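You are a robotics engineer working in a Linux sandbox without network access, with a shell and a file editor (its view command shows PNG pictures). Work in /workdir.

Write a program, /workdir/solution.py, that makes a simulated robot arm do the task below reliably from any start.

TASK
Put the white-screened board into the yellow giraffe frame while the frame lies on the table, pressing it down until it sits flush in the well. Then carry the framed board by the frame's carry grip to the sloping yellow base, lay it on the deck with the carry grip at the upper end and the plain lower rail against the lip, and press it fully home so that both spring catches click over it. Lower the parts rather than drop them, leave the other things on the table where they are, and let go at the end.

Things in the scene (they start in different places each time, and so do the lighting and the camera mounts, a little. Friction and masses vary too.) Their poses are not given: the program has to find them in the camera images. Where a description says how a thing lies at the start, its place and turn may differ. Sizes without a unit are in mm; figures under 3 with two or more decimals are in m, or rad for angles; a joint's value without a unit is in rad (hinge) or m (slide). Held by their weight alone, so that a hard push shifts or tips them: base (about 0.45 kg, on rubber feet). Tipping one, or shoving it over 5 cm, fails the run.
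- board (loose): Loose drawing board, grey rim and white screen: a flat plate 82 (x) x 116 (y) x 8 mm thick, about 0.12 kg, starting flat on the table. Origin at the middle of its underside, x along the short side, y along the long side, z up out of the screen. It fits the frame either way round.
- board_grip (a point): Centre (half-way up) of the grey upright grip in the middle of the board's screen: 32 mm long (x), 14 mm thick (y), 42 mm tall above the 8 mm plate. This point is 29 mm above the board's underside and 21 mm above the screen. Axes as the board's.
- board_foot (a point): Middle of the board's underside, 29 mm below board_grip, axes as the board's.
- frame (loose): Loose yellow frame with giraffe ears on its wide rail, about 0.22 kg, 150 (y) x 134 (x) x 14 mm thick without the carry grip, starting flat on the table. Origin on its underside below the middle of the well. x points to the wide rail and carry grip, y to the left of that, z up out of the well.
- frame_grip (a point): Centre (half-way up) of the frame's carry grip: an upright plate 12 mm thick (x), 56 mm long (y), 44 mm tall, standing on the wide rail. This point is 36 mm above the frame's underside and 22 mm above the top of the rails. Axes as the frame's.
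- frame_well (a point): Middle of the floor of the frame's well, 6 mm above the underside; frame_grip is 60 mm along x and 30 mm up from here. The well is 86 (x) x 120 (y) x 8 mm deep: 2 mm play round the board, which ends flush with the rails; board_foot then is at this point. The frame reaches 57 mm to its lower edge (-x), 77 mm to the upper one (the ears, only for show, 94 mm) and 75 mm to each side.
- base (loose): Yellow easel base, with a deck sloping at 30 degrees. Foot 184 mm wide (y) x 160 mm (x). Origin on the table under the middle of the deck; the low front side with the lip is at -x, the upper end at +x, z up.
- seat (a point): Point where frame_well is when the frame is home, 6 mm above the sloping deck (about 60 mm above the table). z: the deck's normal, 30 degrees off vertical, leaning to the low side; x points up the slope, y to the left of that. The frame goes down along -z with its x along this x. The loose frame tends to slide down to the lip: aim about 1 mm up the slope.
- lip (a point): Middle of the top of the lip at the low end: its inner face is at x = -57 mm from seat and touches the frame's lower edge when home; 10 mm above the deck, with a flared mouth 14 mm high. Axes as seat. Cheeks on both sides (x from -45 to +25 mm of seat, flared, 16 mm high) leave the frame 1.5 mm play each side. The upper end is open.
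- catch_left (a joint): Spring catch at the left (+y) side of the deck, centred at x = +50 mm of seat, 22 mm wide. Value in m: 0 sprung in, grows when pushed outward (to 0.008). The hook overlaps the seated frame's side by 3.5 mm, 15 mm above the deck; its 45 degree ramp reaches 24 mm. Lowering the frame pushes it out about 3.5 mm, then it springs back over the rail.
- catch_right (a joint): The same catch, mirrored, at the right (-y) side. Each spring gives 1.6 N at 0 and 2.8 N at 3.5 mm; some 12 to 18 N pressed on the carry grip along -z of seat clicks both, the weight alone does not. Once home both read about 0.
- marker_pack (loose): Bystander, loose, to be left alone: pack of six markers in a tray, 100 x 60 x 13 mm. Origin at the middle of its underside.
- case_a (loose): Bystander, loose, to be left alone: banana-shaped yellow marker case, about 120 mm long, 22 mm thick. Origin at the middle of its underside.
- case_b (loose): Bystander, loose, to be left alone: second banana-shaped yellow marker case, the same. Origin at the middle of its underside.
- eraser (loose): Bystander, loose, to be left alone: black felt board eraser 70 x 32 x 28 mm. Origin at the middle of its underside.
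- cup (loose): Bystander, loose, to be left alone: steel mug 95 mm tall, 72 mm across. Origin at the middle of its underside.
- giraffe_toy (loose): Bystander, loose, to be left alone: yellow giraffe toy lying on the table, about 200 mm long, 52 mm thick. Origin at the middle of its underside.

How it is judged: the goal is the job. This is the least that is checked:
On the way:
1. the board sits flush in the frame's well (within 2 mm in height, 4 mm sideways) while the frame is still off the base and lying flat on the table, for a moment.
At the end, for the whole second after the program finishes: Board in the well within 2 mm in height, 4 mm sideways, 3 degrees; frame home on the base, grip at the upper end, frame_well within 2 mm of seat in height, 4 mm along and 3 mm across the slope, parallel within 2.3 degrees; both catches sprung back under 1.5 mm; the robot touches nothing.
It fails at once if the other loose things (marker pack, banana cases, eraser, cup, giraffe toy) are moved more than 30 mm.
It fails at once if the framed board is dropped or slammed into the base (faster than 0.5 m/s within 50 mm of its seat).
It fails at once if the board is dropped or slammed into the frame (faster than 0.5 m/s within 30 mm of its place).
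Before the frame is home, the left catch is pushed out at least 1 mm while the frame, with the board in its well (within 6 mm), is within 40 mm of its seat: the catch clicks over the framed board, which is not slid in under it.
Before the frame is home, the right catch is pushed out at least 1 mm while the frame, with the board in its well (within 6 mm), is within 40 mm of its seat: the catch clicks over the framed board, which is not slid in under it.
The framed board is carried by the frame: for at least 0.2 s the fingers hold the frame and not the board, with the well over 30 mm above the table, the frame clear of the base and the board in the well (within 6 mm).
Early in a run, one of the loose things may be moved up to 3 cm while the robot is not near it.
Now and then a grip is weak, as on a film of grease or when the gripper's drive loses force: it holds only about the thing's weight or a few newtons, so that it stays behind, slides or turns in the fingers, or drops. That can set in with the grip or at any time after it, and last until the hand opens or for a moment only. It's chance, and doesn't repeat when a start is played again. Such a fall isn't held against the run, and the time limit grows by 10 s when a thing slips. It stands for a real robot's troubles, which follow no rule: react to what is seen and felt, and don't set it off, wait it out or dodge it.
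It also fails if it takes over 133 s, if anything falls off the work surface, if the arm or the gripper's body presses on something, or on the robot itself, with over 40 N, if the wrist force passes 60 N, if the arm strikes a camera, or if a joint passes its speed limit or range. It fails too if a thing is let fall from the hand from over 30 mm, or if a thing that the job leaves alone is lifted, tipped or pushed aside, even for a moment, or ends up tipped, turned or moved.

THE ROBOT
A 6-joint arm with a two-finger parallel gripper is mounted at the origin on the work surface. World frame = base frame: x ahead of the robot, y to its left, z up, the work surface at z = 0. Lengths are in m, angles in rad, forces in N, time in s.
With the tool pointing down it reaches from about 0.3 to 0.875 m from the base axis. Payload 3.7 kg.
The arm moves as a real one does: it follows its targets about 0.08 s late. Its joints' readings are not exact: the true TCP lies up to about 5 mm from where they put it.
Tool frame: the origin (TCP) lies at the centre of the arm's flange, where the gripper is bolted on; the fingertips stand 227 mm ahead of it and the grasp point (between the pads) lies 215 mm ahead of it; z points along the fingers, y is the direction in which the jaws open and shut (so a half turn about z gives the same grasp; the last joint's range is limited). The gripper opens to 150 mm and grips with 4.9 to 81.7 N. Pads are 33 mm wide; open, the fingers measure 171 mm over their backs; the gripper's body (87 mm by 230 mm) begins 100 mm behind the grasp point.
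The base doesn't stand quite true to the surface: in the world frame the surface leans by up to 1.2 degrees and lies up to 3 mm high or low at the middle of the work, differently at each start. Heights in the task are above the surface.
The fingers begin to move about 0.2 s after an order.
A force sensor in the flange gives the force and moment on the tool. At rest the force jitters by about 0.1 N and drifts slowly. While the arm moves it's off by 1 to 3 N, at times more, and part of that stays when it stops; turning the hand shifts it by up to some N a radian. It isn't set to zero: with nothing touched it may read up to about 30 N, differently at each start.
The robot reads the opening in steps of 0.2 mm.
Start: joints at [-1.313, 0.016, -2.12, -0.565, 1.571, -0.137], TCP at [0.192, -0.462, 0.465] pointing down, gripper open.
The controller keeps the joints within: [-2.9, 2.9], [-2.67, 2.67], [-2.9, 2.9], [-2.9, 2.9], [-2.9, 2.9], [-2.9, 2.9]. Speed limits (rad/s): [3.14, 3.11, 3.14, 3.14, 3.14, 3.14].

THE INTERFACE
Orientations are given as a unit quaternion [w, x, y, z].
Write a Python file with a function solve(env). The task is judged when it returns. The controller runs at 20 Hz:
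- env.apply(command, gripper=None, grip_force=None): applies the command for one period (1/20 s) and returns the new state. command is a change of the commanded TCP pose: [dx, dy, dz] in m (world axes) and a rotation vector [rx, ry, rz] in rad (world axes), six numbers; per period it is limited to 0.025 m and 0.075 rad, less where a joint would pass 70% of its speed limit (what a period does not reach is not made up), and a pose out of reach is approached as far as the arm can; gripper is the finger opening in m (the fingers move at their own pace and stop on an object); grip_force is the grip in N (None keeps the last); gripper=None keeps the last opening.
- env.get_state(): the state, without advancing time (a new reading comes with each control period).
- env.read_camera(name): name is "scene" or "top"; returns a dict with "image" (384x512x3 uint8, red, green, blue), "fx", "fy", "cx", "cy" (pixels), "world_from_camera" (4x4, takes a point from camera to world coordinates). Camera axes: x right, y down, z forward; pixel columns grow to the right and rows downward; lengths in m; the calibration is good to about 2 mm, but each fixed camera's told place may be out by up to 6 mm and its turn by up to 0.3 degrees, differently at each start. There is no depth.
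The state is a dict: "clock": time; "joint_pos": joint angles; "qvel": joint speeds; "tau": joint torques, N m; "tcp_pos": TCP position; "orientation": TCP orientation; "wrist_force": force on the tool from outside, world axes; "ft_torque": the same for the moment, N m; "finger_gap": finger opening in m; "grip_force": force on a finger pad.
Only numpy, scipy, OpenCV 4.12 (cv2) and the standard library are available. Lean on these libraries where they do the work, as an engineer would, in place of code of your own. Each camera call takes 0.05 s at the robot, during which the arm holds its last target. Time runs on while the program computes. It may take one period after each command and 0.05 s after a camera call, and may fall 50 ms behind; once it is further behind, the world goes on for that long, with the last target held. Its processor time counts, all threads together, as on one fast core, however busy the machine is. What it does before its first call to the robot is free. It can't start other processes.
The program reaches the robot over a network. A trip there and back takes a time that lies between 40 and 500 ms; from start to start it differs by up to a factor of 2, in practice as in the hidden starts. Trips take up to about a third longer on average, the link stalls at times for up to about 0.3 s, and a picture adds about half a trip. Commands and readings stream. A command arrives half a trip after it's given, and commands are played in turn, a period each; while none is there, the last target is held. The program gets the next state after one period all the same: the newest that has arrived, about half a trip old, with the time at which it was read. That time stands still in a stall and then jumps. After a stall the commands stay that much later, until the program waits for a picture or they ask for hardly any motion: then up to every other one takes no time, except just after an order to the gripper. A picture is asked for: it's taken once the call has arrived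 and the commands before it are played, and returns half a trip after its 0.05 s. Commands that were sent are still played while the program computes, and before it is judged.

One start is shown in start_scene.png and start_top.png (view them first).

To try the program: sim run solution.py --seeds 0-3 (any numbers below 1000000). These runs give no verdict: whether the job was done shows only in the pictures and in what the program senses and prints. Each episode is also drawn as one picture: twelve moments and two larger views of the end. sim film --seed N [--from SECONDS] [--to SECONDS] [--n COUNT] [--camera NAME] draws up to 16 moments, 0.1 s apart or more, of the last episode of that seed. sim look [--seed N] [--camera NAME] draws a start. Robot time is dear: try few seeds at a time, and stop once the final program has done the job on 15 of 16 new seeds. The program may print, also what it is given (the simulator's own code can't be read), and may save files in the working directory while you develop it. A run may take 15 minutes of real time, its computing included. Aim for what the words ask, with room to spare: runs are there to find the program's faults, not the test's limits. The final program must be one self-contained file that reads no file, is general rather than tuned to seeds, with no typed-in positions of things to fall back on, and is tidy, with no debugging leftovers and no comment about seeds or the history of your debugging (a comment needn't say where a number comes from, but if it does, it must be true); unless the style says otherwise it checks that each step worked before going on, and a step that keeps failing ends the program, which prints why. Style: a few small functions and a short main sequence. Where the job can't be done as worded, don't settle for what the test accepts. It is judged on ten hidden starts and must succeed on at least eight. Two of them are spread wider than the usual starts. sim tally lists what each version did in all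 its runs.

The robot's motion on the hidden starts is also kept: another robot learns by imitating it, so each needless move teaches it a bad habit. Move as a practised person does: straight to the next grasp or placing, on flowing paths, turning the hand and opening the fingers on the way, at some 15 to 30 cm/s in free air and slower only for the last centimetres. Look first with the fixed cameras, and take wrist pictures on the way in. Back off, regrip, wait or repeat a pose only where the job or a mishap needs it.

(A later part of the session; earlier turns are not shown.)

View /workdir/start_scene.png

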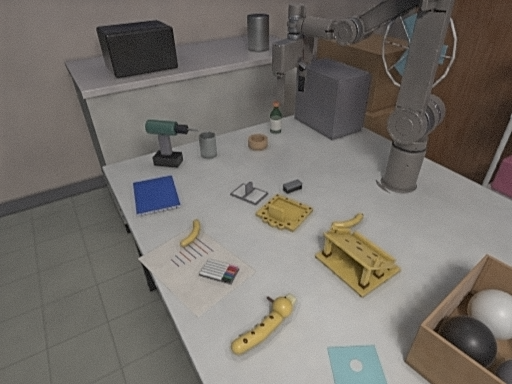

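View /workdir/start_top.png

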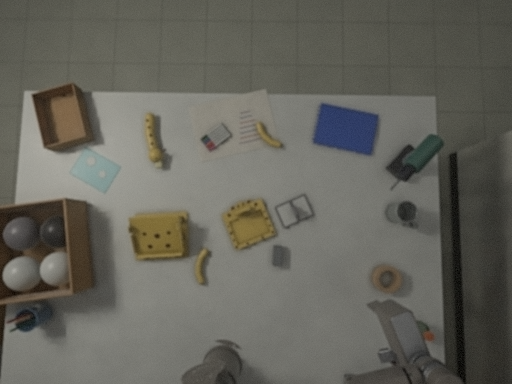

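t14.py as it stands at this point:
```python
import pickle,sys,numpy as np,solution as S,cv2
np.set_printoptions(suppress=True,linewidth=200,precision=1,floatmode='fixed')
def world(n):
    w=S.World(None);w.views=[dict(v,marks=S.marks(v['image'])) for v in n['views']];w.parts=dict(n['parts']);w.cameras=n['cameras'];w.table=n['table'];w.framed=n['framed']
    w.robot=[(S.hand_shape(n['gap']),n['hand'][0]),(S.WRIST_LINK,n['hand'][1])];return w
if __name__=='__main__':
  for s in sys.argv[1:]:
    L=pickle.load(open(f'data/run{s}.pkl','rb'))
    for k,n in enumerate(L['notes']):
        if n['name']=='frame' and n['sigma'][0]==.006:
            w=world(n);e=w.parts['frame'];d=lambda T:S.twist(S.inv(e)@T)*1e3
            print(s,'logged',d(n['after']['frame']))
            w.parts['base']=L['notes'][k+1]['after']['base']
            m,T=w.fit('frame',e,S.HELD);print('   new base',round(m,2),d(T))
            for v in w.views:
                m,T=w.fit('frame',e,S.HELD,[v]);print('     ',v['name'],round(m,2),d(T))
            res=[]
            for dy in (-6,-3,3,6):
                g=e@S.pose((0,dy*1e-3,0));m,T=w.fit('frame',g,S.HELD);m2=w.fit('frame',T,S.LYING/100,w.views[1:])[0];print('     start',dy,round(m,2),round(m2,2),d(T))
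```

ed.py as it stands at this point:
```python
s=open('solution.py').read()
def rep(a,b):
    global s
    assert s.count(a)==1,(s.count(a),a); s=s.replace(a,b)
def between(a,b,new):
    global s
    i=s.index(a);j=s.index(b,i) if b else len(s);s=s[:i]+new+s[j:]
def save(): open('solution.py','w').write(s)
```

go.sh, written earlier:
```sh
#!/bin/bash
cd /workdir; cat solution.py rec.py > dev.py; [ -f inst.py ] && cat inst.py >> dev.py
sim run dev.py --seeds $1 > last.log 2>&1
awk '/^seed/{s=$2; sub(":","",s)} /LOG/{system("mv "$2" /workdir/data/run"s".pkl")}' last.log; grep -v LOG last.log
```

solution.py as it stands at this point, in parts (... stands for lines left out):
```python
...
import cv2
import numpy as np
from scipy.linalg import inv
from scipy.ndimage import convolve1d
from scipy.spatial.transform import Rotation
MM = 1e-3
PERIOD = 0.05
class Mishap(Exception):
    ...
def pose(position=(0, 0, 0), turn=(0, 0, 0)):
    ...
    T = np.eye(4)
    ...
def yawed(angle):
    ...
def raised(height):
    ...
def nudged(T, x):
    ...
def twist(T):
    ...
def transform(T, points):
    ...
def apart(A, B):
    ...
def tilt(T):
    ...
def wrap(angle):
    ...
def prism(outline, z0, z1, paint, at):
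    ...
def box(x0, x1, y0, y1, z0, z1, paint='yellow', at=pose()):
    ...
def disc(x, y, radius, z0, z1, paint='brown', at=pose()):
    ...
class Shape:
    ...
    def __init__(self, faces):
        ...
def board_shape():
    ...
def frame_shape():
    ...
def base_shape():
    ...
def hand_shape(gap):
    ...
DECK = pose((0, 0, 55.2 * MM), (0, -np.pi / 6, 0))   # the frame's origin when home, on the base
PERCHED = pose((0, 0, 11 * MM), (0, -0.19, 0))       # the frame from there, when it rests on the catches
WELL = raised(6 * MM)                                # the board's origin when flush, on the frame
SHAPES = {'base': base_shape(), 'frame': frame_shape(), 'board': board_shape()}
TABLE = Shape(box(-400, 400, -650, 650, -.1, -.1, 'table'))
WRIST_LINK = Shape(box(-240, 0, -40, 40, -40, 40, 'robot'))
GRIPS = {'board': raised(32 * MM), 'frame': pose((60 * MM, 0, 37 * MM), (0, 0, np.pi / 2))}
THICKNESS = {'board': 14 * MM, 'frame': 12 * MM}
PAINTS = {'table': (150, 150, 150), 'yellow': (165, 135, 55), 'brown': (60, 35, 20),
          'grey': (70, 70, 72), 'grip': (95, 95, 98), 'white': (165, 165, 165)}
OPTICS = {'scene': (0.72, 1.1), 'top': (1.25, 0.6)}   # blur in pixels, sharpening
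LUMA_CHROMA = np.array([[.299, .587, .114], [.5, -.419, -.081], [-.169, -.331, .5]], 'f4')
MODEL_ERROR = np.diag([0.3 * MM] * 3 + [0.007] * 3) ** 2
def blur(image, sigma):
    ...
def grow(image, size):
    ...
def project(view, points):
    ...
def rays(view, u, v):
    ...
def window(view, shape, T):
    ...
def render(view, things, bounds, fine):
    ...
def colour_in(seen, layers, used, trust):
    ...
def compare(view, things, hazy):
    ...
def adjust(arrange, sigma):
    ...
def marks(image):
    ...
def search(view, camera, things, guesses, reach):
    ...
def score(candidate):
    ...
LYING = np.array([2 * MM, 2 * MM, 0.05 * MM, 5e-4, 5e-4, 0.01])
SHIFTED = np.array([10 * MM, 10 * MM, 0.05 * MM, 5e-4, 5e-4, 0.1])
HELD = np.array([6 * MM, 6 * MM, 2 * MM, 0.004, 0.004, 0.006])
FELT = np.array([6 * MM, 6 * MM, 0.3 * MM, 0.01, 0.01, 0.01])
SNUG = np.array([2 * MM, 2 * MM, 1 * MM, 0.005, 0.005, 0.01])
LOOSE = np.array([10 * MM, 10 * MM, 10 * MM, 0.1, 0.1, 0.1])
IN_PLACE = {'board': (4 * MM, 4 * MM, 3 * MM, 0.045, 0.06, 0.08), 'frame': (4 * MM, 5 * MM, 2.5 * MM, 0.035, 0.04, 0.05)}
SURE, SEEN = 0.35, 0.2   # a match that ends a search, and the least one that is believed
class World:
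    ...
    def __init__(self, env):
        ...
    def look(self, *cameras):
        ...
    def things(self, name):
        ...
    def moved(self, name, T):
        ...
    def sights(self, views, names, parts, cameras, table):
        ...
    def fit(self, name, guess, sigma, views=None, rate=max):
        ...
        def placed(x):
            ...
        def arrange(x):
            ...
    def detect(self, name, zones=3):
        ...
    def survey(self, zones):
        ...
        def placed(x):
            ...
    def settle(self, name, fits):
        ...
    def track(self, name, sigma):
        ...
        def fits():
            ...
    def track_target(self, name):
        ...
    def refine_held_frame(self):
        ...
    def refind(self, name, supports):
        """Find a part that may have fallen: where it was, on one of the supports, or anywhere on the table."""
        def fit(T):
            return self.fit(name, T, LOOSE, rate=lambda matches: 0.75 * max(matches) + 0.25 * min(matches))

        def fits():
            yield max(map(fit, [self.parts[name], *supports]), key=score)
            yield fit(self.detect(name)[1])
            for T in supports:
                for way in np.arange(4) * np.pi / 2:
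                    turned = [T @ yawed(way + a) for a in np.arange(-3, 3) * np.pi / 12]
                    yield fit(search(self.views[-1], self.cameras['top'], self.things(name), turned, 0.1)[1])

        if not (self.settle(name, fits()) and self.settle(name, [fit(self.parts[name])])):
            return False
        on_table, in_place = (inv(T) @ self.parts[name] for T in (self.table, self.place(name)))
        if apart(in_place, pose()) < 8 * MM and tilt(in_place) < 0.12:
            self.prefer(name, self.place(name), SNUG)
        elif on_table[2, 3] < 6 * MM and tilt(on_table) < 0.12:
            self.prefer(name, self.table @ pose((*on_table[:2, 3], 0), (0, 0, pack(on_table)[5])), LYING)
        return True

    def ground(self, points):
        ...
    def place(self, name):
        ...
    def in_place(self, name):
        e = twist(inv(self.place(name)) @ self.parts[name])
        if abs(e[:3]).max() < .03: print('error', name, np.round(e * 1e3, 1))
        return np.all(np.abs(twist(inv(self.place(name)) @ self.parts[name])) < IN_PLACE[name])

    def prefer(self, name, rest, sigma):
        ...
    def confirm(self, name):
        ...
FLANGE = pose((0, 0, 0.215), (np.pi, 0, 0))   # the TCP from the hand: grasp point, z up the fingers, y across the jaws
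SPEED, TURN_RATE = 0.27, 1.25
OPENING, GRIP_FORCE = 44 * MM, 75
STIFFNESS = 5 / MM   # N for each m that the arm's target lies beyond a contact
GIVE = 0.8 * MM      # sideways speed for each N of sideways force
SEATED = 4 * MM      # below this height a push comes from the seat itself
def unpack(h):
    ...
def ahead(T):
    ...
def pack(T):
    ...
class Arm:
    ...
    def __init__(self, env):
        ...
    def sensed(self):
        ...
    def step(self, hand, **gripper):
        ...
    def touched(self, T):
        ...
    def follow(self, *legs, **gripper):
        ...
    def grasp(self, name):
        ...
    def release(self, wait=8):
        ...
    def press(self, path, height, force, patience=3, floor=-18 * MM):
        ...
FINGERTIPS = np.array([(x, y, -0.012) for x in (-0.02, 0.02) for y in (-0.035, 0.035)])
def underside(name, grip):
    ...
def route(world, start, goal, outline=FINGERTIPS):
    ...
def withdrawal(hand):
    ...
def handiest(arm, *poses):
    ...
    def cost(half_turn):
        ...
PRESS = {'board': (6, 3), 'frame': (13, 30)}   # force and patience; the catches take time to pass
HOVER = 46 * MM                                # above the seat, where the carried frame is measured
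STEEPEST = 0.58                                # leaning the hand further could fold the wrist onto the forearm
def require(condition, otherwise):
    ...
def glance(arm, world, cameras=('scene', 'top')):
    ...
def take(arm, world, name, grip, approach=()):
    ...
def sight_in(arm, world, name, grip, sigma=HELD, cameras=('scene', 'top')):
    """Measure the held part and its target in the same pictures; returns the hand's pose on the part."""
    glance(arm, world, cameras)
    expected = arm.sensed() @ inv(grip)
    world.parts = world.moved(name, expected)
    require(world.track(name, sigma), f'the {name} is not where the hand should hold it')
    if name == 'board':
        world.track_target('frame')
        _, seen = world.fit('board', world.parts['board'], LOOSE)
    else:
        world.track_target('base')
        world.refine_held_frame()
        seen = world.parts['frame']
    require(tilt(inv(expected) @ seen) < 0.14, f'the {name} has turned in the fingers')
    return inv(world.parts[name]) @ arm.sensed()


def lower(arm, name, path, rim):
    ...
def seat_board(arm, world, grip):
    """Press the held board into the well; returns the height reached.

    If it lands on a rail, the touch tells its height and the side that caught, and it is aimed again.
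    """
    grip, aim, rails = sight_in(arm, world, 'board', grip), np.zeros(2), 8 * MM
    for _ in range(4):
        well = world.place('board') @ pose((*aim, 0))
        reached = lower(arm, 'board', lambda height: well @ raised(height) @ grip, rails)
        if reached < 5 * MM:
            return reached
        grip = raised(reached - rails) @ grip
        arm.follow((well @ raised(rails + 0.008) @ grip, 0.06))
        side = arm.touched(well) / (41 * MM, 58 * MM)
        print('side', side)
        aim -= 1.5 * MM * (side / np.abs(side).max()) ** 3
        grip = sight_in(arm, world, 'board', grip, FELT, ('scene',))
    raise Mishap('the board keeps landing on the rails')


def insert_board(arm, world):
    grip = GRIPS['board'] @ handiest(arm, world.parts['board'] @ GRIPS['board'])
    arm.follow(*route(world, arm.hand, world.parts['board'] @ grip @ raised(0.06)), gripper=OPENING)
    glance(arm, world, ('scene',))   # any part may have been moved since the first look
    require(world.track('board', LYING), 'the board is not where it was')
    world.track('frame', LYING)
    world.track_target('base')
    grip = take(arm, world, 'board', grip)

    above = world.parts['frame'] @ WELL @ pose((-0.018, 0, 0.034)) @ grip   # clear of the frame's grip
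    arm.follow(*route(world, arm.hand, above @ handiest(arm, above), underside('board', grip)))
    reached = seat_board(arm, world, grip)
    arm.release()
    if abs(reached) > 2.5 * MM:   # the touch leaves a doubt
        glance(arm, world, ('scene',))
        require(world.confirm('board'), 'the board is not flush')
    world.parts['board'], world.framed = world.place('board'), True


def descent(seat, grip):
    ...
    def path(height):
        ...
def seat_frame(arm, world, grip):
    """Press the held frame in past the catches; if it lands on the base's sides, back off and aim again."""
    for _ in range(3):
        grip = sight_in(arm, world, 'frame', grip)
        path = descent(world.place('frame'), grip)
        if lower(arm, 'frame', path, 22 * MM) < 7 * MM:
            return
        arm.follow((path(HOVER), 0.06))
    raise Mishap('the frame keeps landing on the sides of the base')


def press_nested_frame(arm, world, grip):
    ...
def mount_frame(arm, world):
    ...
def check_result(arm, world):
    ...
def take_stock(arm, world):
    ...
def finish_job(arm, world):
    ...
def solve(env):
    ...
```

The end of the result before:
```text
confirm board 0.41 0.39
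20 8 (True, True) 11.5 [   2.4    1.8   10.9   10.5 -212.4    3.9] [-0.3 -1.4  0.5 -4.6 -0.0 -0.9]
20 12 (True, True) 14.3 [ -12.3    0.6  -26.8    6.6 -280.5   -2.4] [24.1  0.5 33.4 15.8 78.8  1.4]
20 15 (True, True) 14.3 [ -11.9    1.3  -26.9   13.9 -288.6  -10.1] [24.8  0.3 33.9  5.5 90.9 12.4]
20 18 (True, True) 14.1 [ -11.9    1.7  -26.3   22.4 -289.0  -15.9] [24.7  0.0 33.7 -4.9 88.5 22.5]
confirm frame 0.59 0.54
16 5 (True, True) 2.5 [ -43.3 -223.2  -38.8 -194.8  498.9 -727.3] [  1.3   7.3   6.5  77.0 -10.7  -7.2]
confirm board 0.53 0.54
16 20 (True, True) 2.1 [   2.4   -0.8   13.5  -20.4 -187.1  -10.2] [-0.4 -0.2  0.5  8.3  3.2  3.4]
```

```bash
cd /workdir && export OMP_NUM_THREADS=1 OPENBLAS_NUM_THREADS=1; cat > t19.py <<'E'
from t14 import *
import time
for s,ks in ((20,(8,12,15)),(16,(20,))):
  L=pickle.load(open(f'data/run{s}.pkl','rb'))
  for k in ks:
        n=L['notes'][k];w=world(n);deck=w.place('frame');w.framed=True;w.parts['board']=w.parts['frame']@S.WELL
        for T in (w.parts['frame'],deck,deck@S.PERCHED):
            t=time.time();m,T=w.fit('frame',T,S.LOOSE,rate=lambda m:np.round(m,2).tolist());print(s,k,np.array(m)*100,S.twist(S.inv(deck)@T)*1e3,round(time.time()-t,2))
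E
python3 t19.py
```

```text
20 8 [ 6.0 25.0] [-19.9   0.9 -16.1   2.4 -61.2  -2.7] 0.35
20 8 [ 6.0 24.0] [-20.4   1.7 -16.2  10.3 -51.7 -11.2] 0.33
20 8 [10.0 33.0] [   2.3    1.8   10.9   10.3 -211.6    3.2] 0.28
20 12 [ 6.0 29.0] [-20.4   0.8 -17.2  12.7 -82.9  -5.9] 0.63
20 12 [ 3.0 39.0] [ -13.6    0.3  -11.2    3.8 -143.6    1.6] 0.34
20 12 [13.0 38.0] [   2.1    0.5   10.9    8.6 -210.5    6.4] 0.1
20 15 [ 7.0 32.0] [ -18.4    0.2  -19.2   14.1 -132.2   -0.0] 0.28
20 15 [ 3.0 33.0] [ -12.6    0.1  -11.1    5.8 -156.2    0.9] 0.25
20 15 [11.0 38.0] [   1.8    0.4   11.1    8.0 -208.6    6.4] 0.1
16 20 [41.0 46.0] [   2.3   -0.8   13.5  -20.4 -186.5   -9.6] 0.34
16 20 [ 7.0 44.0] [   1.3   -0.2    9.7  -22.0 -173.0  -14.4] 0.53
16 20 [41.0 45.0] [   2.4   -0.8   13.5  -20.0 -187.0  -10.1] 0.34
```

```bash
cd /workdir && export OMP_NUM_THREADS=1 OPENBLAS_NUM_THREADS=1; python3 - <<'E'
from ed import *
rep('''        def fit(T):
            return self.fit(name, T, LOOSE, rate=lambda matches: 0.75 * max(matches) + 0.25 * min(matches))
''','''        def fit(guess):
            match, T = self.fit(name, guess, LOOSE, rate=lambda matches: 0.85 * max(matches) + 0.25 * min(matches))
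            x, y, z = (inv(self.place('frame')) @ T)[:3, 3]
            sunk_in_deck = max(abs(x), abs(y)) < 0.08 and z < -5 * MM
            return 0 if sunk_in_deck else match, T
''')
save()
E
cat >> inst.py <<'E'

_lower, _left = lower, {'frame': [0.021, 'lip'], 'board': []}
def lower(arm, name, path, rim):
    if not _left[name]: return _lower(arm, name, path, rim)
    h = _left[name].pop(0)
    if h == 'lip':
        d = path(0.01)[:3, 3] - path(0)[:3, 3]; n = path(0)[:3, 2]; up = d - n * (d @ n); up /= np.linalg.norm(up)
        _lower(arm, name, lambda x: pose(-up * (0.0035 + (path(x) - path(0))[:3, 3] @ up)) @ path(x), rim); return 0
    arm.follow((path(rim + 0.008), 0.12), (path(rim + 0.004), 0.05))
    arm.press(path, rim + 0.004, 13, 30, floor=h)
    return 0
E
./go.sh 20 | grep -v "free"; cp inst0.py inst.py
```

```text
seed 20: ran (74.66 s, 9.45 s of it while the program computed)
  peaks (forces smoothed over 0.04 s; joint_speed as a share of its limit): {'wrist_N': 26.75, 'joint_speed': 0.59}
  printed:
    3.0 #0 survey [0.53 0.55 0.64 0.65 0.41 0.61] [-0.0001 -0.0112 -0.0087] 3.19791972380233
    7.1 #71   track board [0.63] [ 0.  -0.1 -0.   0.  -0.   4. ]
    7.3 #71   track frame [0.46, 0.47] [20.5  4.   0.  -0.   0.  -5. ]
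    7.4 #71   track base [0.53] [ 0.4  0.2 -0.  -0.   0.   0.9]
    13.5 #169   track board [0.54, 0.54] [ 6.1  5.   3.3 -0.3 -0.8 -3.8]
    13.6 #169   track frame [0.39] [ 0.7  0.5  0.   0.   0.  -4.3]
    17.4 #245 press -1.3 -3.0 7.6 0 0.1
    25.7 #378   track frame [0.34, 0.33, 0.16, 0.34] [  2.5 -14.6  -3.2   3.4  -0.3  -0.5]
    25.9 #378   track base [0.43] [-0.  -0.1 -0.   0.  -0.  -0.4]
    26.4 #378 held 0.32 0.31 [ 0.3  0.2  0.3  2.4 -0.2 -0.9] [ -0.1   0.6  -0.3  19.9  -2.6 -10.9]
    28.0 #410 press 22.9 21.0 3.0 6 0.0
    30.7 #437   track base [0.42] [-1.3 -1.3 -0.  -0.  -0.  -3.3]
    31.3 #437 confirm frame 0.07 0.09
    31.3 #437 Mishap: the frame is not home.
    35.5 #493   track base [0.45] [ 0.7  1.   0.   0.  -0.   1. ]
    36.7 #493 confirm board 0.45 0.43
    36.7 #493 error board [-1.  -1.1  0.6  2.2  1.7  2.5]
    36.7 #493 error frame [ -5.1   0.3  20.2   7.5 -46.5   8.8]
    36.7 #493 error frame [ -5.1   0.3  20.2   7.5 -46.5   8.8]
    43.1 #620 press 1.8 0.0 -1.3 3 0.0
    46.0 #652   track frame [0.41] [ 3.9  0.3 -0.4 -4.4 -5.4 -8.1]
    46.1 #652   track base [0.42] [-0.8 -0.3 -0.  -0.  -0.1  7.9]
    46.8 #652 held 0.39 0.38 [ 0.4  0.1  0.4 -2.2 -3.8 -3.5] [  0.4  -0.1   0.3  -5.1 -15.7  -4.5]
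    51.4 #743 press 7.7 3.5 25.3 0 -0.5
    54.0 #770   track base [0.43] [-1.6 -0.9 -0.  -0.  -0.  -0.8]
    54.3 #770 confirm frame 0.36 0.41
    54.3 #770 error frame [ 0.5  1.5  5.  10.8 69.7 -1.8]
    54.3 #770 Mishap: the frame is not home.
    58.2 #822   track base [0.5] [ 1.1  0.7  0.   0.  -0.   1.2]
    59.1 #822 confirm frame 0.4 0.5
    59.8 #822 confirm board 0.5 0.5
    59.8 #822 error board [-0.9 -0.5  1.6  4.9  0.3  1.3]
    59.8 #822 error frame [-1.1  0.2  5.4  5.3 81.   2.1]
    59.8 #822 error frame [-1.1  0.2  5.4  5.3 81.   2.1]
    66.1 #949 press 1.9 0.0 -2.0 5 0.0
    69.7 #1020 press -1.9 -5.0 14.7 1 0.0
    72.5 #1047   track base [0.47, 0.45] [ 2.7 -3.3 -0.  -0.1  0.  -8.5]
    73.0 #1047 confirm frame 0.38 0.33
    73.0 #1047 error frame [ 1.   3.2 -1.1  1.  -2.2 -0.8]
    73.2 #1047 confirm board 0.47 0.52
    73.2 #1047 error board [  1.4   2.8   2.2  26.2 -14.1 -16. ]
    73.2 #1047 Done: the framed board is home on the base.
    qmin [-2.8718 -2.6711] peak 27.6821616388615
seed 20 drawn, picture: /workdir/pics/film_53_20.png
1 run
```

```bash
cd /workdir && cp solution.py v_debug.py && python3 - <<'E'
import re
from ed import *
import ed
ed.s=re.sub(r"^ *(if abs\(e\[:3\]\).*: )?print\('(survey|error|confirm|held|press|side|free)'.*\n","",ed.s,flags=re.M)
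rep("        e = twist(inv(self.place(name)) @ self.parts[name])\n","")
rep('''    if name == 'board':
        world.track_target('frame')
        _, seen = world.fit('board', world.parts['board'], LOOSE)
    else:
        world.track_target('base')
''','''    world.track_target('base')
    if name == 'board':
        world.track_target('frame')
        _, seen = world.fit('board', world.parts['board'], LOOSE)
    else:
''')
rep('''        grip = raised(reached - rails) @ grip
''','''        print('The board landed on a rail.')
        grip = raised(reached - rails) @ grip
''')
rep('''        arm.follow((path(HOVER), 0.06))
''','''        print('The frame landed on a side of the base.')
        arm.follow((path(HOVER), 0.06))
''')
save()
E
awk 'length>120{print FILENAME":"FNR": "length}' solution.py; python3 -m pyflakes solution.py 2>/dev/null; sed -n '335,$p' solution.py
```

```text
solution.py:347: 121
solution.py:478: 121
solution.py:813: 121
    return candidate[0]


# ---------------------------------------------------------------- what the robot knows of the scene

# How far a guessed pose may be off, in the table's axes.
LYING = np.array([2 * MM, 2 * MM, 0.05 * MM, 5e-4, 5e-4, 0.01])
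SHIFTED = np.array([10 * MM, 10 * MM, 0.05 * MM, 5e-4, 5e-4, 0.1])
HELD = np.array([6 * MM, 6 * MM, 2 * MM, 0.004, 0.004, 0.006])
FELT = np.array([6 * MM, 6 * MM, 0.3 * MM, 0.01, 0.01, 0.01])
SNUG = np.array([2 * MM, 2 * MM, 1 * MM, 0.005, 0.005, 0.01])
LOOSE = np.array([10 * MM, 10 * MM, 10 * MM, 0.1, 0.1, 0.1])
IN_PLACE = {'board': (4 * MM, 4 * MM, 3 * MM, 0.045, 0.06, 0.08), 'frame': (4 * MM, 5 * MM, 2.5 * MM, 0.035, 0.04, 0.05)}
SURE, SEEN = 0.35, 0.2   # a match that ends a search, and the least one that is believed


class World:
    """Poses of the table, the cameras and the parts, and the latest pictures."""

    def __init__(self, env):
        self.env, self.views, self.robot = env, [], []
        self.table, self.cameras, self.parts = None, {}, {}
        self.framed = False   # the board lies in the well and moves with the frame

    def look(self, *cameras):
        self.views = [dict(self.env.read_camera(name), name=name) for name in cameras]
        for view in self.views:
            view['marks'] = marks(view['image'])

    def things(self, name):
        rider = [(SHAPES['board'], WELL)] if name == 'frame' and self.framed else []
        return [(SHAPES[name], pose())] + rider

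    def moved(self, name, T):
        """The parts' poses with one of them at T."""
        parts = {**self.parts, name: T}
        if name == 'frame' and self.framed:
            parts['board'] = T @ inv(self.parts['frame']) @ self.parts['board']
        return parts

    def sights(self, views, names, parts, cameras, table):
        """For each picture and each named part: that part, then all that is round it, in the camera's axes."""
        sights = []
        for view in views:
            back = inv(cameras[view['name']])
            things = {name: (SHAPES[name], back @ T) for name, T in parts.items()}
            rest = [(shape, back @ T) for shape, T in self.robot + [(TABLE, table)]]
            sights += [(view, [things[n]] + [things[m] for m in things if m != n] + rest) for n in names]
        return sights

    def fit(self, name, guess, sigma, views=None, rate=max):
        """Refine a guess of a part's pose in the latest pictures; returns their matches, rated as one, and the pose."""
        def placed(x):
            return self.table @ nudged(inv(self.table) @ guess, x)

        def arrange(x):
            return self.sights(views or self.views, [name], self.moved(name, placed(x)), self.cameras, self.table)

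        x, matches = adjust(arrange, sigma)
        return rate(matches), placed(x)

    def detect(self, name, zones=3):
        """Find a part lying anywhere on the table in the top picture; returns the match and the pose.

        The likeliest spot in each of some zones, side by side across the table, is tried.
        """
        view, camera, things = self.views[-1], self.cameras['top'], self.things(name)
        view = dict(view, marks=view['marks'].copy())
        for larger in list(SHAPES)[:list(SHAPES).index(name)]:   # already found: not to be taken for this part
            thing = SHAPES[larger], inv(camera) @ self.parts[larger]
            u0, v0, u1, v1 = bounds = window(view, *thing)
            view['marks'][v0:v1, u0:u1] *= render(view, [thing], bounds, 1)[0][..., :1]
        places = [search(view, camera, things, [self.table @ pose((0, side, 0), (0, 0, a))
                                                for a in np.arange(12) * np.pi / 12], (0.6 / zones, 0.25))
                  for side in np.linspace(-0.5, 0.5, 2 * zones + 1)[1::2]]
        fits = []
        for _, T in sorted(places, key=score):
            ways = [search(view, camera, things, [T @ yawed(way + a) for a in (-0.1, 0, 0.1)], 0.03)
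                    for way in np.arange(4) * np.pi / 2]
            for _, guess in sorted(ways, key=score):
                fits.append(self.fit(name, guess, SHIFTED, [view]))
                if score(fits[-1]) > SURE:
                    return fits[-1]
        return max((self.fit(name, T, SHIFTED) for _, T in fits), key=score)

    def survey(self, zones):
        """Find the three parts, then fit them together with the table's height and lean and the cameras' errors."""
        def placed(x):
            table = nudged(self.table, (0, 0, *x[:3], 0))
            parts = {n: table @ inv(self.table) @ T @ pose((a, b, 0), (0, 0, c))
                     for (n, T), (a, b, c) in zip(self.parts.items(), x[3:12].reshape(3, 3))}
            cameras = {n: nudged(T, e) for (n, T), e in zip(self.cameras.items(), x[12:].reshape(2, 6))}
            return parts, cameras, table

        self.look('scene', 'top')
        self.cameras = {view['name']: view['world_from_camera'] for view in self.views}
        self.table, self.parts = pose((0.55, 0, 0)), {}
        for name in SHAPES:
            _, self.parts[name] = self.detect(name, zones)
        sigma = [2 * MM, 0.009, 0.009] + [0.02, 0.02, 0.2] * 3 + ([2.5 * MM] * 3 + [0.002] * 3) * 2
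        x, matches = adjust(lambda x: self.sights(self.views, SHAPES, *placed(x)), sigma)
        self.parts, self.cameras, self.table = placed(x)
        views_agree = np.sum((x / sigma)[12:] ** 2) < 30
        return views_agree and all(match > SEEN for match in matches)

    def settle(self, name, fits):
        """Take the first of the fits that is sure, or else the best; returns whether the part counts as seen."""
        tried = []
        for fit in fits:
            tried.append(fit)
            if score(fit) > SURE:
                break
        match, T = max(tried, key=score)
        if match > SEEN:
            self.parts = self.moved(name, T)
        return match > SEEN

    def track(self, name, sigma):
        """Update a part's pose, also if it has shifted by some centimetres; returns whether it was seen."""
        def fits():
            match, T = self.fit(name, known, sigma)
            yield self.fit(name, T, wide) if apart(known, T) > 1.5 * sigma[0] else (match, T)
            for view in self.views:
                _, T = search(view, self.cameras[view['name']], self.things(name), guesses, 0.045)
                yield self.fit(name, nudged(known, (*(T - known)[:3, 3], 0, 0, 0)), wide)

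        known, wide = self.parts[name], SHIFTED if sigma is LYING else sigma
        guesses = [nudged(known, (0, 0, 0, 0, 0, a)) for a in (0, -0.15, 0.15)]
        return self.settle(name, fits())

    def track_target(self, name):
        """A part is measured best before the hand is over it, so its pose is changed only if it has clearly moved."""
        known = self.parts[name]
        if self.track(name, LYING) and apart(known, self.parts[name]) < 2.5 * MM:
            self.parts[name] = known

    def refine_held_frame(self):
        """Yellow over yellow has false fits along the scene camera's line of sight, so several distances are tried.

        The frame is taken to sit square in the fingers unless the pictures clearly show it turned.
        """
        T = self.parts['frame']
        sight = T[:3, 3] - self.cameras['scene'][:3, 3]
        square = max((self.fit('frame', pose(sight * k) @ T, HELD, rate=np.mean) for k in (0, -0.007, 0.007)), key=score)
        turned = self.fit('frame', square[1], LOOSE, rate=np.mean)
        self.parts = self.moved('frame', (turned if score(turned) > score(square) + 0.04 else square)[1])

    def refind(self, name, supports):
        """Find a part that may have fallen: where it was, on one of the supports, or anywhere on the table."""
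        def fit(guess):
            match, T = self.fit(name, guess, LOOSE, rate=lambda matches: 0.85 * max(matches) + 0.25 * min(matches))
            x, y, z = (inv(self.place('frame')) @ T)[:3, 3]
            sunk_in_deck = max(abs(x), abs(y)) < 0.08 and z < -5 * MM
            return 0 if sunk_in_deck else match, T

        def fits():
            yield max(map(fit, [self.parts[name], *supports]), key=score)
            yield fit(self.detect(name)[1])
            for T in supports:
                for way in np.arange(4) * np.pi / 2:
                    turned = [T @ yawed(way + a) for a in np.arange(-3, 3) * np.pi / 12]
                    yield fit(search(self.views[-1], self.cameras['top'], self.things(name), turned, 0.1)[1])

        if not (self.settle(name, fits()) and self.settle(name, [fit(self.parts[name])])):
            return False
        on_table, in_place = (inv(T) @ self.parts[name] for T in (self.table, self.place(name)))
        if apart(in_place, pose()) < 8 * MM and tilt(in_place) < 0.12:
            self.prefer(name, self.place(name), SNUG)
        elif on_table[2, 3] < 6 * MM and tilt(on_table) < 0.12:
            self.prefer(name, self.table @ pose((*on_table[:2, 3], 0), (0, 0, pack(on_table)[5])), LYING)
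        return True

    def ground(self, points):
        """Height that each point must stay above to pass over what stands on the table."""
        x, y, _ = transform(inv(self.parts['base']), points).T
        over_base = (np.abs(x - 0.008) < 0.1) & (np.abs(y) < 0.112)
        height = np.maximum(0.06, over_base * np.minimum(0.088 + x * np.tan(np.pi / 6), 0.108))
        return points[:, 2] - transform(inv(self.table), points)[:, 2] + height

    def place(self, name):
        """Where the board or the frame belongs; the board the way round that it is nearest to."""
        if name == 'frame':
            return self.parts['base'] @ DECK
        well = self.parts['frame'] @ WELL
        return well if well[:3, 0] @ self.parts['board'][:3, 0] > 0 else well @ yawed(np.pi)

    def in_place(self, name):
        return np.all(np.abs(twist(inv(self.place(name)) @ self.parts[name])) < IN_PLACE[name])

    def prefer(self, name, rest, sigma):
        """Take a part to lie at about a pose of rest, unless the pictures clearly show it propped up."""
        snug, free = self.fit(name, rest, sigma), self.fit(name, rest, LOOSE)
        return self.settle(name, [free if score(free) > score(snug) + 0.04 else snug])

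    def confirm(self, name):
        """Whether the pictures show the part in its place."""
        return self.prefer(name, self.place(name), SNUG) and self.in_place(name)


# ---------------------------------------------------------------- the arm

FLANGE = pose((0, 0, 0.215), (np.pi, 0, 0))   # the TCP from the hand: grasp point, z up the fingers, y across the jaws
SPEED, TURN_RATE = 0.27, 1.25
OPENING, GRIP_FORCE = 44 * MM, 75
STIFFNESS = 5 / MM   # N for each m that the arm's target lies beyond a contact
GIVE = 0.8 * MM      # sideways speed for each N of sideways force
SEATED = 4 * MM      # below this height a push comes from the seat itself


def unpack(h):
    """Hand pose from position, lean and turn: six numbers that can be interpolated."""
    return pose(h[:3], (h[3], h[4], 0)) @ yawed(h[5])


def ahead(T):
    """The hand's turn that centres the last joint at this place."""
    return np.arctan2(T[1, 3], T[0, 3]) - 0.13


def pack(T):
    lean = np.cross((0, 0, 1), T[:3, 2]) / np.sinc(tilt(T) / np.pi)
    level = pose(turn=-lean) @ T
    return np.r_[T[:3, 3], lean[:2], ahead(T) + wrap(np.arctan2(level[1, 0], level[0, 0]) - ahead(T))]


class Arm:
    """Streams hand poses to the robot and notices when what it holds is lost."""

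    def __init__(self, env):
        self.env, self.state = env, env.get_state()
        self.hand = self.sensed()
        self.holding = self.taken_at = None
        self.rest = self.hardest = self.state   # readings at the last rest, and at the hardest push since

    def sensed(self):
        turn = Rotation.from_quat(np.roll(self.state['orientation'], -1)).as_rotvec()
        return pose(self.state['tcp_pos'], turn) @ inv(FLANGE)

    def step(self, hand, **gripper):
        old, new = self.hand @ FLANGE, hand @ FLANGE
        turn = Rotation.from_matrix(new[:3, :3] @ old[:3, :3].T).as_rotvec()
        self.state = self.env.apply(np.r_[new[:3, 3] - old[:3, 3], turn], **gripper)
        self.hand = hand
        self.hardest = max(self.hardest, self.state, key=lambda state: state['wrist_force'][2])
        if self.holding and self.state['finger_gap'] < THICKNESS[self.holding] / 2:
            lost, self.holding = self.holding, None
            raise Mishap(f'the {lost} slipped out of the fingers')

    def touched(self, T):
        """The point in the x-y plane of T where the hardest push came from."""
        force, moment = (self.hardest[key] - self.rest[key] for key in ('wrist_force', 'ft_torque'))
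        moment = moment + np.cross(self.hardest['tcp_pos'] - T[:3, 3], force)
        return np.cross(T[:3, 2], moment) @ T[:3, :2] / max(force @ T[:3, 2], 1)

    def follow(self, *legs, **gripper):
        """One flowing motion through (pose, speed) waypoints, with the corners rounded."""
        points, times = [pack(self.hand)], [0]
        for T, speed in legs:
            points.append(pack(T))
            d = points[-1] - points[-2]
            times.append(times[-1] + max(np.linalg.norm(d[:3]) / speed, np.linalg.norm(d[3:]) / TURN_RATE, 1e-3))
        clock = np.arange(-3, times[-1] / PERIOD + 5) * PERIOD
        path = np.array([np.interp(clock, times, column) for column in np.transpose(points)]).T
        for h in convolve1d(path, np.hanning(11) / np.hanning(11).sum(), axis=0, mode='nearest'):
            self.step(unpack(h), **gripper)
            gripper = {}

    def grasp(self, name):
        """Close on a part's grip; a grip that stays weak is opened and taken once more."""
        for _ in range(2):
            self.step(self.hand, gripper=0.0, grip_force=GRIP_FORCE)
            for _ in range(40):
                self.step(self.hand)
                on_grip = abs(self.state['finger_gap'] - THICKNESS[name]) < 2.5 * MM
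                if on_grip and self.state['grip_force'] > 0.7 * GRIP_FORCE:
                    self.holding, self.taken_at = name, self.sensed()
                    return
            self.release()
            if not on_grip:
                break
        raise Mishap(f'the fingers got no firm hold of the {name}')

    def release(self, wait=8):
        self.holding = None
        self.step(self.hand, gripper=OPENING)
        for _ in range(wait):
            self.step(self.hand)

    def press(self, path, height, force, patience=3, floor=-18 * MM):
        """Come down along path(height) until the seat, at about height 0, pushes back with the force.

        On the way the hand gives way sideways to whatever guides the part. It also stops at the floor, or
        if something higher up holds against the force for `patience` periods. Returns the height reached.
        """
        seat, start, pushes, aside, waited = path(0), height, [0], 0, 0
        while True:
            reached = (inv(seat) @ self.sensed())[2, 3]
            sideways, _, push = (self.state['wrist_force'] - self.rest['wrist_force']) @ seat[:3, :3]
            pushes.append(push)
            held_up = min(pushes[-(3 if reached < SEATED else patience):]) > force
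            if held_up or reached < floor + 2 * MM or waited > 35:
                return reached
            lead = np.interp(reached / MM, (4, 16), (3.8, 5.5)) * MM   # readings come late: stay close to them
            lowest = max(min(reached, start) - lead, min(reached, 0) - force / STIFFNESS - 0.5 * MM, floor)
            step = np.clip(height - lowest, 0, 0.009 * PERIOD)
            if reached > SEATED and push > 3:
                aside = np.clip(aside + np.clip(sideways, -3, 3) * GIVE * PERIOD, -4 * MM, 4 * MM)
                step *= abs(sideways) < 3
            waited = waited + 1 if step < 0.02 * MM else 0
            height -= step
            self.step(path(height) @ pose((aside, 0, 0)))


FINGERTIPS = np.array([(x, y, -0.012) for x in (-0.02, 0.02) for y in (-0.035, 0.035)])


def underside(name, grip):
    """A grid of points under a part that is held at `grip`, in the hand's axes."""
    (x0, y0, _), (x1, y1, _) = (f(SHAPES[name].corners, (0, 1)) for f in (np.min, np.max))
    return transform(inv(grip), [(x, y, 0) for x in np.linspace(x0, x1, 5) for y in np.linspace(y0, y1, 5)])


def route(world, start, goal, outline=FINGERTIPS):
    """Waypoints straight to the goal, arched just enough to lift the outline over everything."""
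    path = np.linspace(pack(start), pack(goal), 17)
    for h in path:
        points = transform(unpack(h), outline)
        h[2] += max(0, np.max(world.ground(points) + 0.012 - points[:, 2]))
    for _ in range(100):
        path[1:-1, 2] = np.maximum(path[1:-1, 2], (path[:-2, 2] + path[2:, 2]) / 2)
    return [(unpack(h), SPEED) for h in path] + [(goal, SPEED)]


def withdrawal(hand):
    """Waypoints off a grip: back along the fingers, then straight up."""
    clear = hand @ raised(0.035)
    return [(clear, 0.2), (raised(0.045) @ clear, 0.2)]


def handiest(arm, *poses):
    """A half turn of the hand, or none: whichever turns least through the poses, within the wrist's range."""
    def cost(half_turn):
        turned = [T @ half_turn for T in poses]
        turns = [pack(T)[5] for T in [arm.hand] + turned]
        return np.abs(np.diff(turns)).sum() + 100 * sum(abs(pack(T)[5] - ahead(T)) > 2.6 for T in turned)

    return min(yawed(0), yawed(np.pi), key=cost)


# ---------------------------------------------------------------- the job

PRESS = {'board': (6, 3), 'frame': (13, 30)}   # force and patience; the catches take time to pass
HOVER = 46 * MM                                # above the seat, where the carried frame is measured
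STEEPEST = 0.58                                # leaning the hand further could fold the wrist onto the forearm


def require(condition, otherwise):
    if not condition:
        raise Mishap(otherwise)


def glance(arm, world, cameras=('scene', 'top')):
    """Take pictures with the hand at rest."""
    arm.step(arm.hand)
    world.look(*cameras)
    arm.step(arm.hand)
    arm.rest = arm.hardest = arm.state
    hand = arm.sensed()
    if apart(hand, arm.hand) > 4 * MM:   # a joint's limit has cut a motion short
        arm.hand = hand
    wrist = pose((hand @ raised(0.3))[:3, 3], (0, 0, arm.state['joint_pos'][0]))
    world.robot = [(hand_shape(arm.state['finger_gap']), hand), (WRIST_LINK, wrist)]


def take(arm, world, name, grip, approach=()):
    """Come down round a part's grip and close; returns the hand's pose on the part.

    If the part has fallen on something, the hand feels its way down.
    """
    hand, rest = world.parts[name] @ grip, inv(world.table) @ world.parts[name]
    if abs(rest[2, 3]) < 3 * MM and tilt(rest) < 0.05:
        arm.follow(*approach, (hand @ raised(0.025), 0.15), (hand, 0.08))
    else:
        arm.follow(*approach, (hand @ raised(0.036), 0.1))
        reached = arm.press(lambda height: hand @ raised(height), 0.036, 8, floor=0)
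        require(reached < 8 * MM, f'something is in the way of the grip of the {name}')
    arm.grasp(name)
    return inv(world.parts[name]) @ arm.sensed()


def sight_in(arm, world, name, grip, sigma=HELD, cameras=('scene', 'top')):
    """Measure the held part and its target in the same pictures; returns the hand's pose on the part."""
    glance(arm, world, cameras)
    expected = arm.sensed() @ inv(grip)
    world.parts = world.moved(name, expected)
    require(world.track(name, sigma), f'the {name} is not where the hand should hold it')
    world.track_target('base')
    if name == 'board':
        world.track_target('frame')
        _, seen = world.fit('board', world.parts['board'], LOOSE)
    else:
        world.refine_held_frame()
        seen = world.parts['frame']
    require(tilt(inv(expected) @ seen) < 0.14, f'the {name} has turned in the fingers')
    return inv(world.parts[name]) @ arm.sensed()


def lower(arm, name, path, rim):
    """Bring the held part to just above the rim of its place and press it in; returns the height reached."""
    arm.follow((path(rim + 0.008), 0.12), (path(rim + 0.004), 0.05))
    return arm.press(path, rim + 0.004, *PRESS[name])


def seat_board(arm, world, grip):
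    """Press the held board into the well; returns the height reached.

    If it lands on a rail, the touch tells its height and the side that caught, and it is aimed again.
    """
    grip, aim, rails = sight_in(arm, world, 'board', grip), np.zeros(2), 8 * MM
    for _ in range(4):
        well = world.place('board') @ pose((*aim, 0))
        reached = lower(arm, 'board', lambda height: well @ raised(height) @ grip, rails)
        if reached < 5 * MM:
            return reached
        print('The board landed on a rail.')
        grip = raised(reached - rails) @ grip
        arm.follow((well @ raised(rails + 0.008) @ grip, 0.06))
        side = arm.touched(well) / (41 * MM, 58 * MM)
        aim -= 1.5 * MM * (side / np.abs(side).max()) ** 3
        grip = sight_in(arm, world, 'board', grip, FELT, ('scene',))
    raise Mishap('the board keeps landing on the rails')


def insert_board(arm, world):
    grip = GRIPS['board'] @ handiest(arm, world.parts['board'] @ GRIPS['board'])
    arm.follow(*route(world, arm.hand, world.parts['board'] @ grip @ raised(0.06)), gripper=OPENING)
    glance(arm, world, ('scene',))   # any part may have been moved since the first look
    require(world.track('board', LYING), 'the board is not where it was')
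    world.track('frame', LYING)
    world.track_target('base')
    grip = take(arm, world, 'board', grip)

    above = world.parts['frame'] @ WELL @ pose((-0.018, 0, 0.034)) @ grip   # clear of the frame's grip
    arm.follow(*route(world, arm.hand, above @ handiest(arm, above), underside('board', grip)))
    reached = seat_board(arm, world, grip)
    arm.release()
    if abs(reached) > 2.5 * MM:   # the touch leaves a doubt
        glance(arm, world, ('scene',))
        require(world.confirm('board'), 'the board is not flush')
    world.parts['board'], world.framed = world.place('board'), True


def descent(seat, grip):
    """The hand's path for mounting the frame, by the height above the seat.

    It runs plumb past the catches, so that the push bears on the base's feet rather than sliding it,
    clears the lip, and ends against it.
    """
    def path(height):
        up_slope = np.interp(height / MM, (-3, 10, 60), (-2, 9, 38)) * MM
        return seat @ pose((up_slope, 0, height)) @ grip

    return path


def seat_frame(arm, world, grip):
    """Press the held frame in past the catches; if it lands on the base's sides, back off and aim again."""
    for _ in range(3):
        grip = sight_in(arm, world, 'frame', grip)
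        path = descent(world.place('frame'), grip)
        if lower(arm, 'frame', path, 22 * MM) < 7 * MM:
            return
        print('The frame landed on a side of the base.')
        arm.follow((path(HOVER), 0.06))
    raise Mishap('the frame keeps landing on the sides of the base')


def press_nested_frame(arm, world, grip):
    """Press home a frame that lies in the base already. One catch may have it, so it is slid off the lip, not lifted."""
    seat, lying = world.place('frame'), world.parts['frame']
    clear = pose(seat[:3, 0] * max(0, 6 * MM - (inv(seat) @ lying)[0, 3])) @ lying @ grip
    arm.follow((clear, 0.02))
    home = seat @ grip
    start, end, height = pack(clear), pack(home), max((inv(home) @ clear)[2, 3], 6 * MM)
    arm.press(lambda h: unpack(end + (start - end) * max(h, 0) / height) @ raised(min(h, 0)), height, *PRESS['frame'])


def mount_frame(arm, world):
    frame, seat = world.parts['frame'], world.place('frame')
    nested = np.all(np.abs(twist(inv(seat) @ frame)) < (15 * MM, 4 * MM, 12 * MM, 0.15, 0.15, 0.06))
    grip = GRIPS['frame'] @ handiest(arm, frame @ GRIPS['frame'], seat @ GRIPS['frame'])
    grip = take(arm, world, 'frame', grip, route(world, arm.hand, frame @ grip @ raised(0.04)))
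    if nested:
        press_nested_frame(arm, world, grip)
    else:
        arm.follow(*route(world, arm.hand, descent(seat, grip)(HOVER), underside('frame', grip)))
        seat_frame(arm, world, grip)
    arm.release()


def check_result(arm, world):
    arm.follow(*withdrawal(arm.hand))
    glance(arm, world)
    world.parts = world.moved('frame', world.place('frame'))
    world.track('base', LYING)
    require(world.confirm('frame'), 'the frame is not home')
    require(world.confirm('board'), 'the board has left the well')


def take_stock(arm, world):
    """After a mishap: put back what is still held, draw the hand out of the view and find the parts again."""
    if arm.holding:
        spot, outline = arm.taken_at, underside(arm.holding, inv(world.parts[arm.holding]) @ arm.hand)
        arm.follow(*route(world, arm.hand, spot @ raised(0.07), outline), (spot @ raised(0.035), 0.06))
        arm.press(lambda height: spot @ raised(height), 0.035, 6)   # it may hang low in the fingers
    arm.release()
    away, aside = withdrawal(arm.hand), yawed(np.arctan2(arm.hand[1, 3], arm.hand[0, 3])) @ pose((0.33, 0, 0.19))
    if apart(arm.hand, aside) > 0.01:
        arm.follow(*away, *route(world, away[-1][0], aside))
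    glance(arm, world)
    world.track('base', LYING)
    deck = world.place('frame')
    require(world.refind('frame', [deck, deck @ PERCHED]), 'cannot find the frame')
    require(world.refind('board', [world.parts['frame'] @ WELL, deck]), 'cannot find the board')
    require(max(map(tilt, world.parts.values())) < 0.8, 'a part has fallen over')
    world.framed = world.in_place('board')
    for name in ['frame'] if world.framed else ['board']:   # the jaws will square up a part that leans too far
        hand = pack(world.parts[name] @ GRIPS[name])
        hand[3:5] *= STEEPEST / max(tilt(world.parts[name]), STEEPEST)
        world.parts = world.moved(name, unpack(hand) @ inv(GRIPS[name]))


def finish_job(arm, world):
    """Do what is still to be done."""
    if world.framed and world.in_place('frame'):
        return
    if not world.framed:
        insert_board(arm, world)
    if not world.in_place('frame'):
        mount_frame(arm, world)
    check_result(arm, world)


def solve(env):
    world, arm = World(env), Arm(env)
    if not any(world.survey(zones) for zones in (3, 5, 8)):
        print('Stopped: cannot find the board, the frame and the base in both pictures.')
        return
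    for attempt in range(5):
        try:
            if attempt:
                take_stock(arm, world)
            finish_job(arm, world)
            print('Done: the framed board is home on the base.')
            return
        except Mishap as mishap:
            print(f'Mishap: {mishap}.')
    print('Stopped: too many mishaps.')
```

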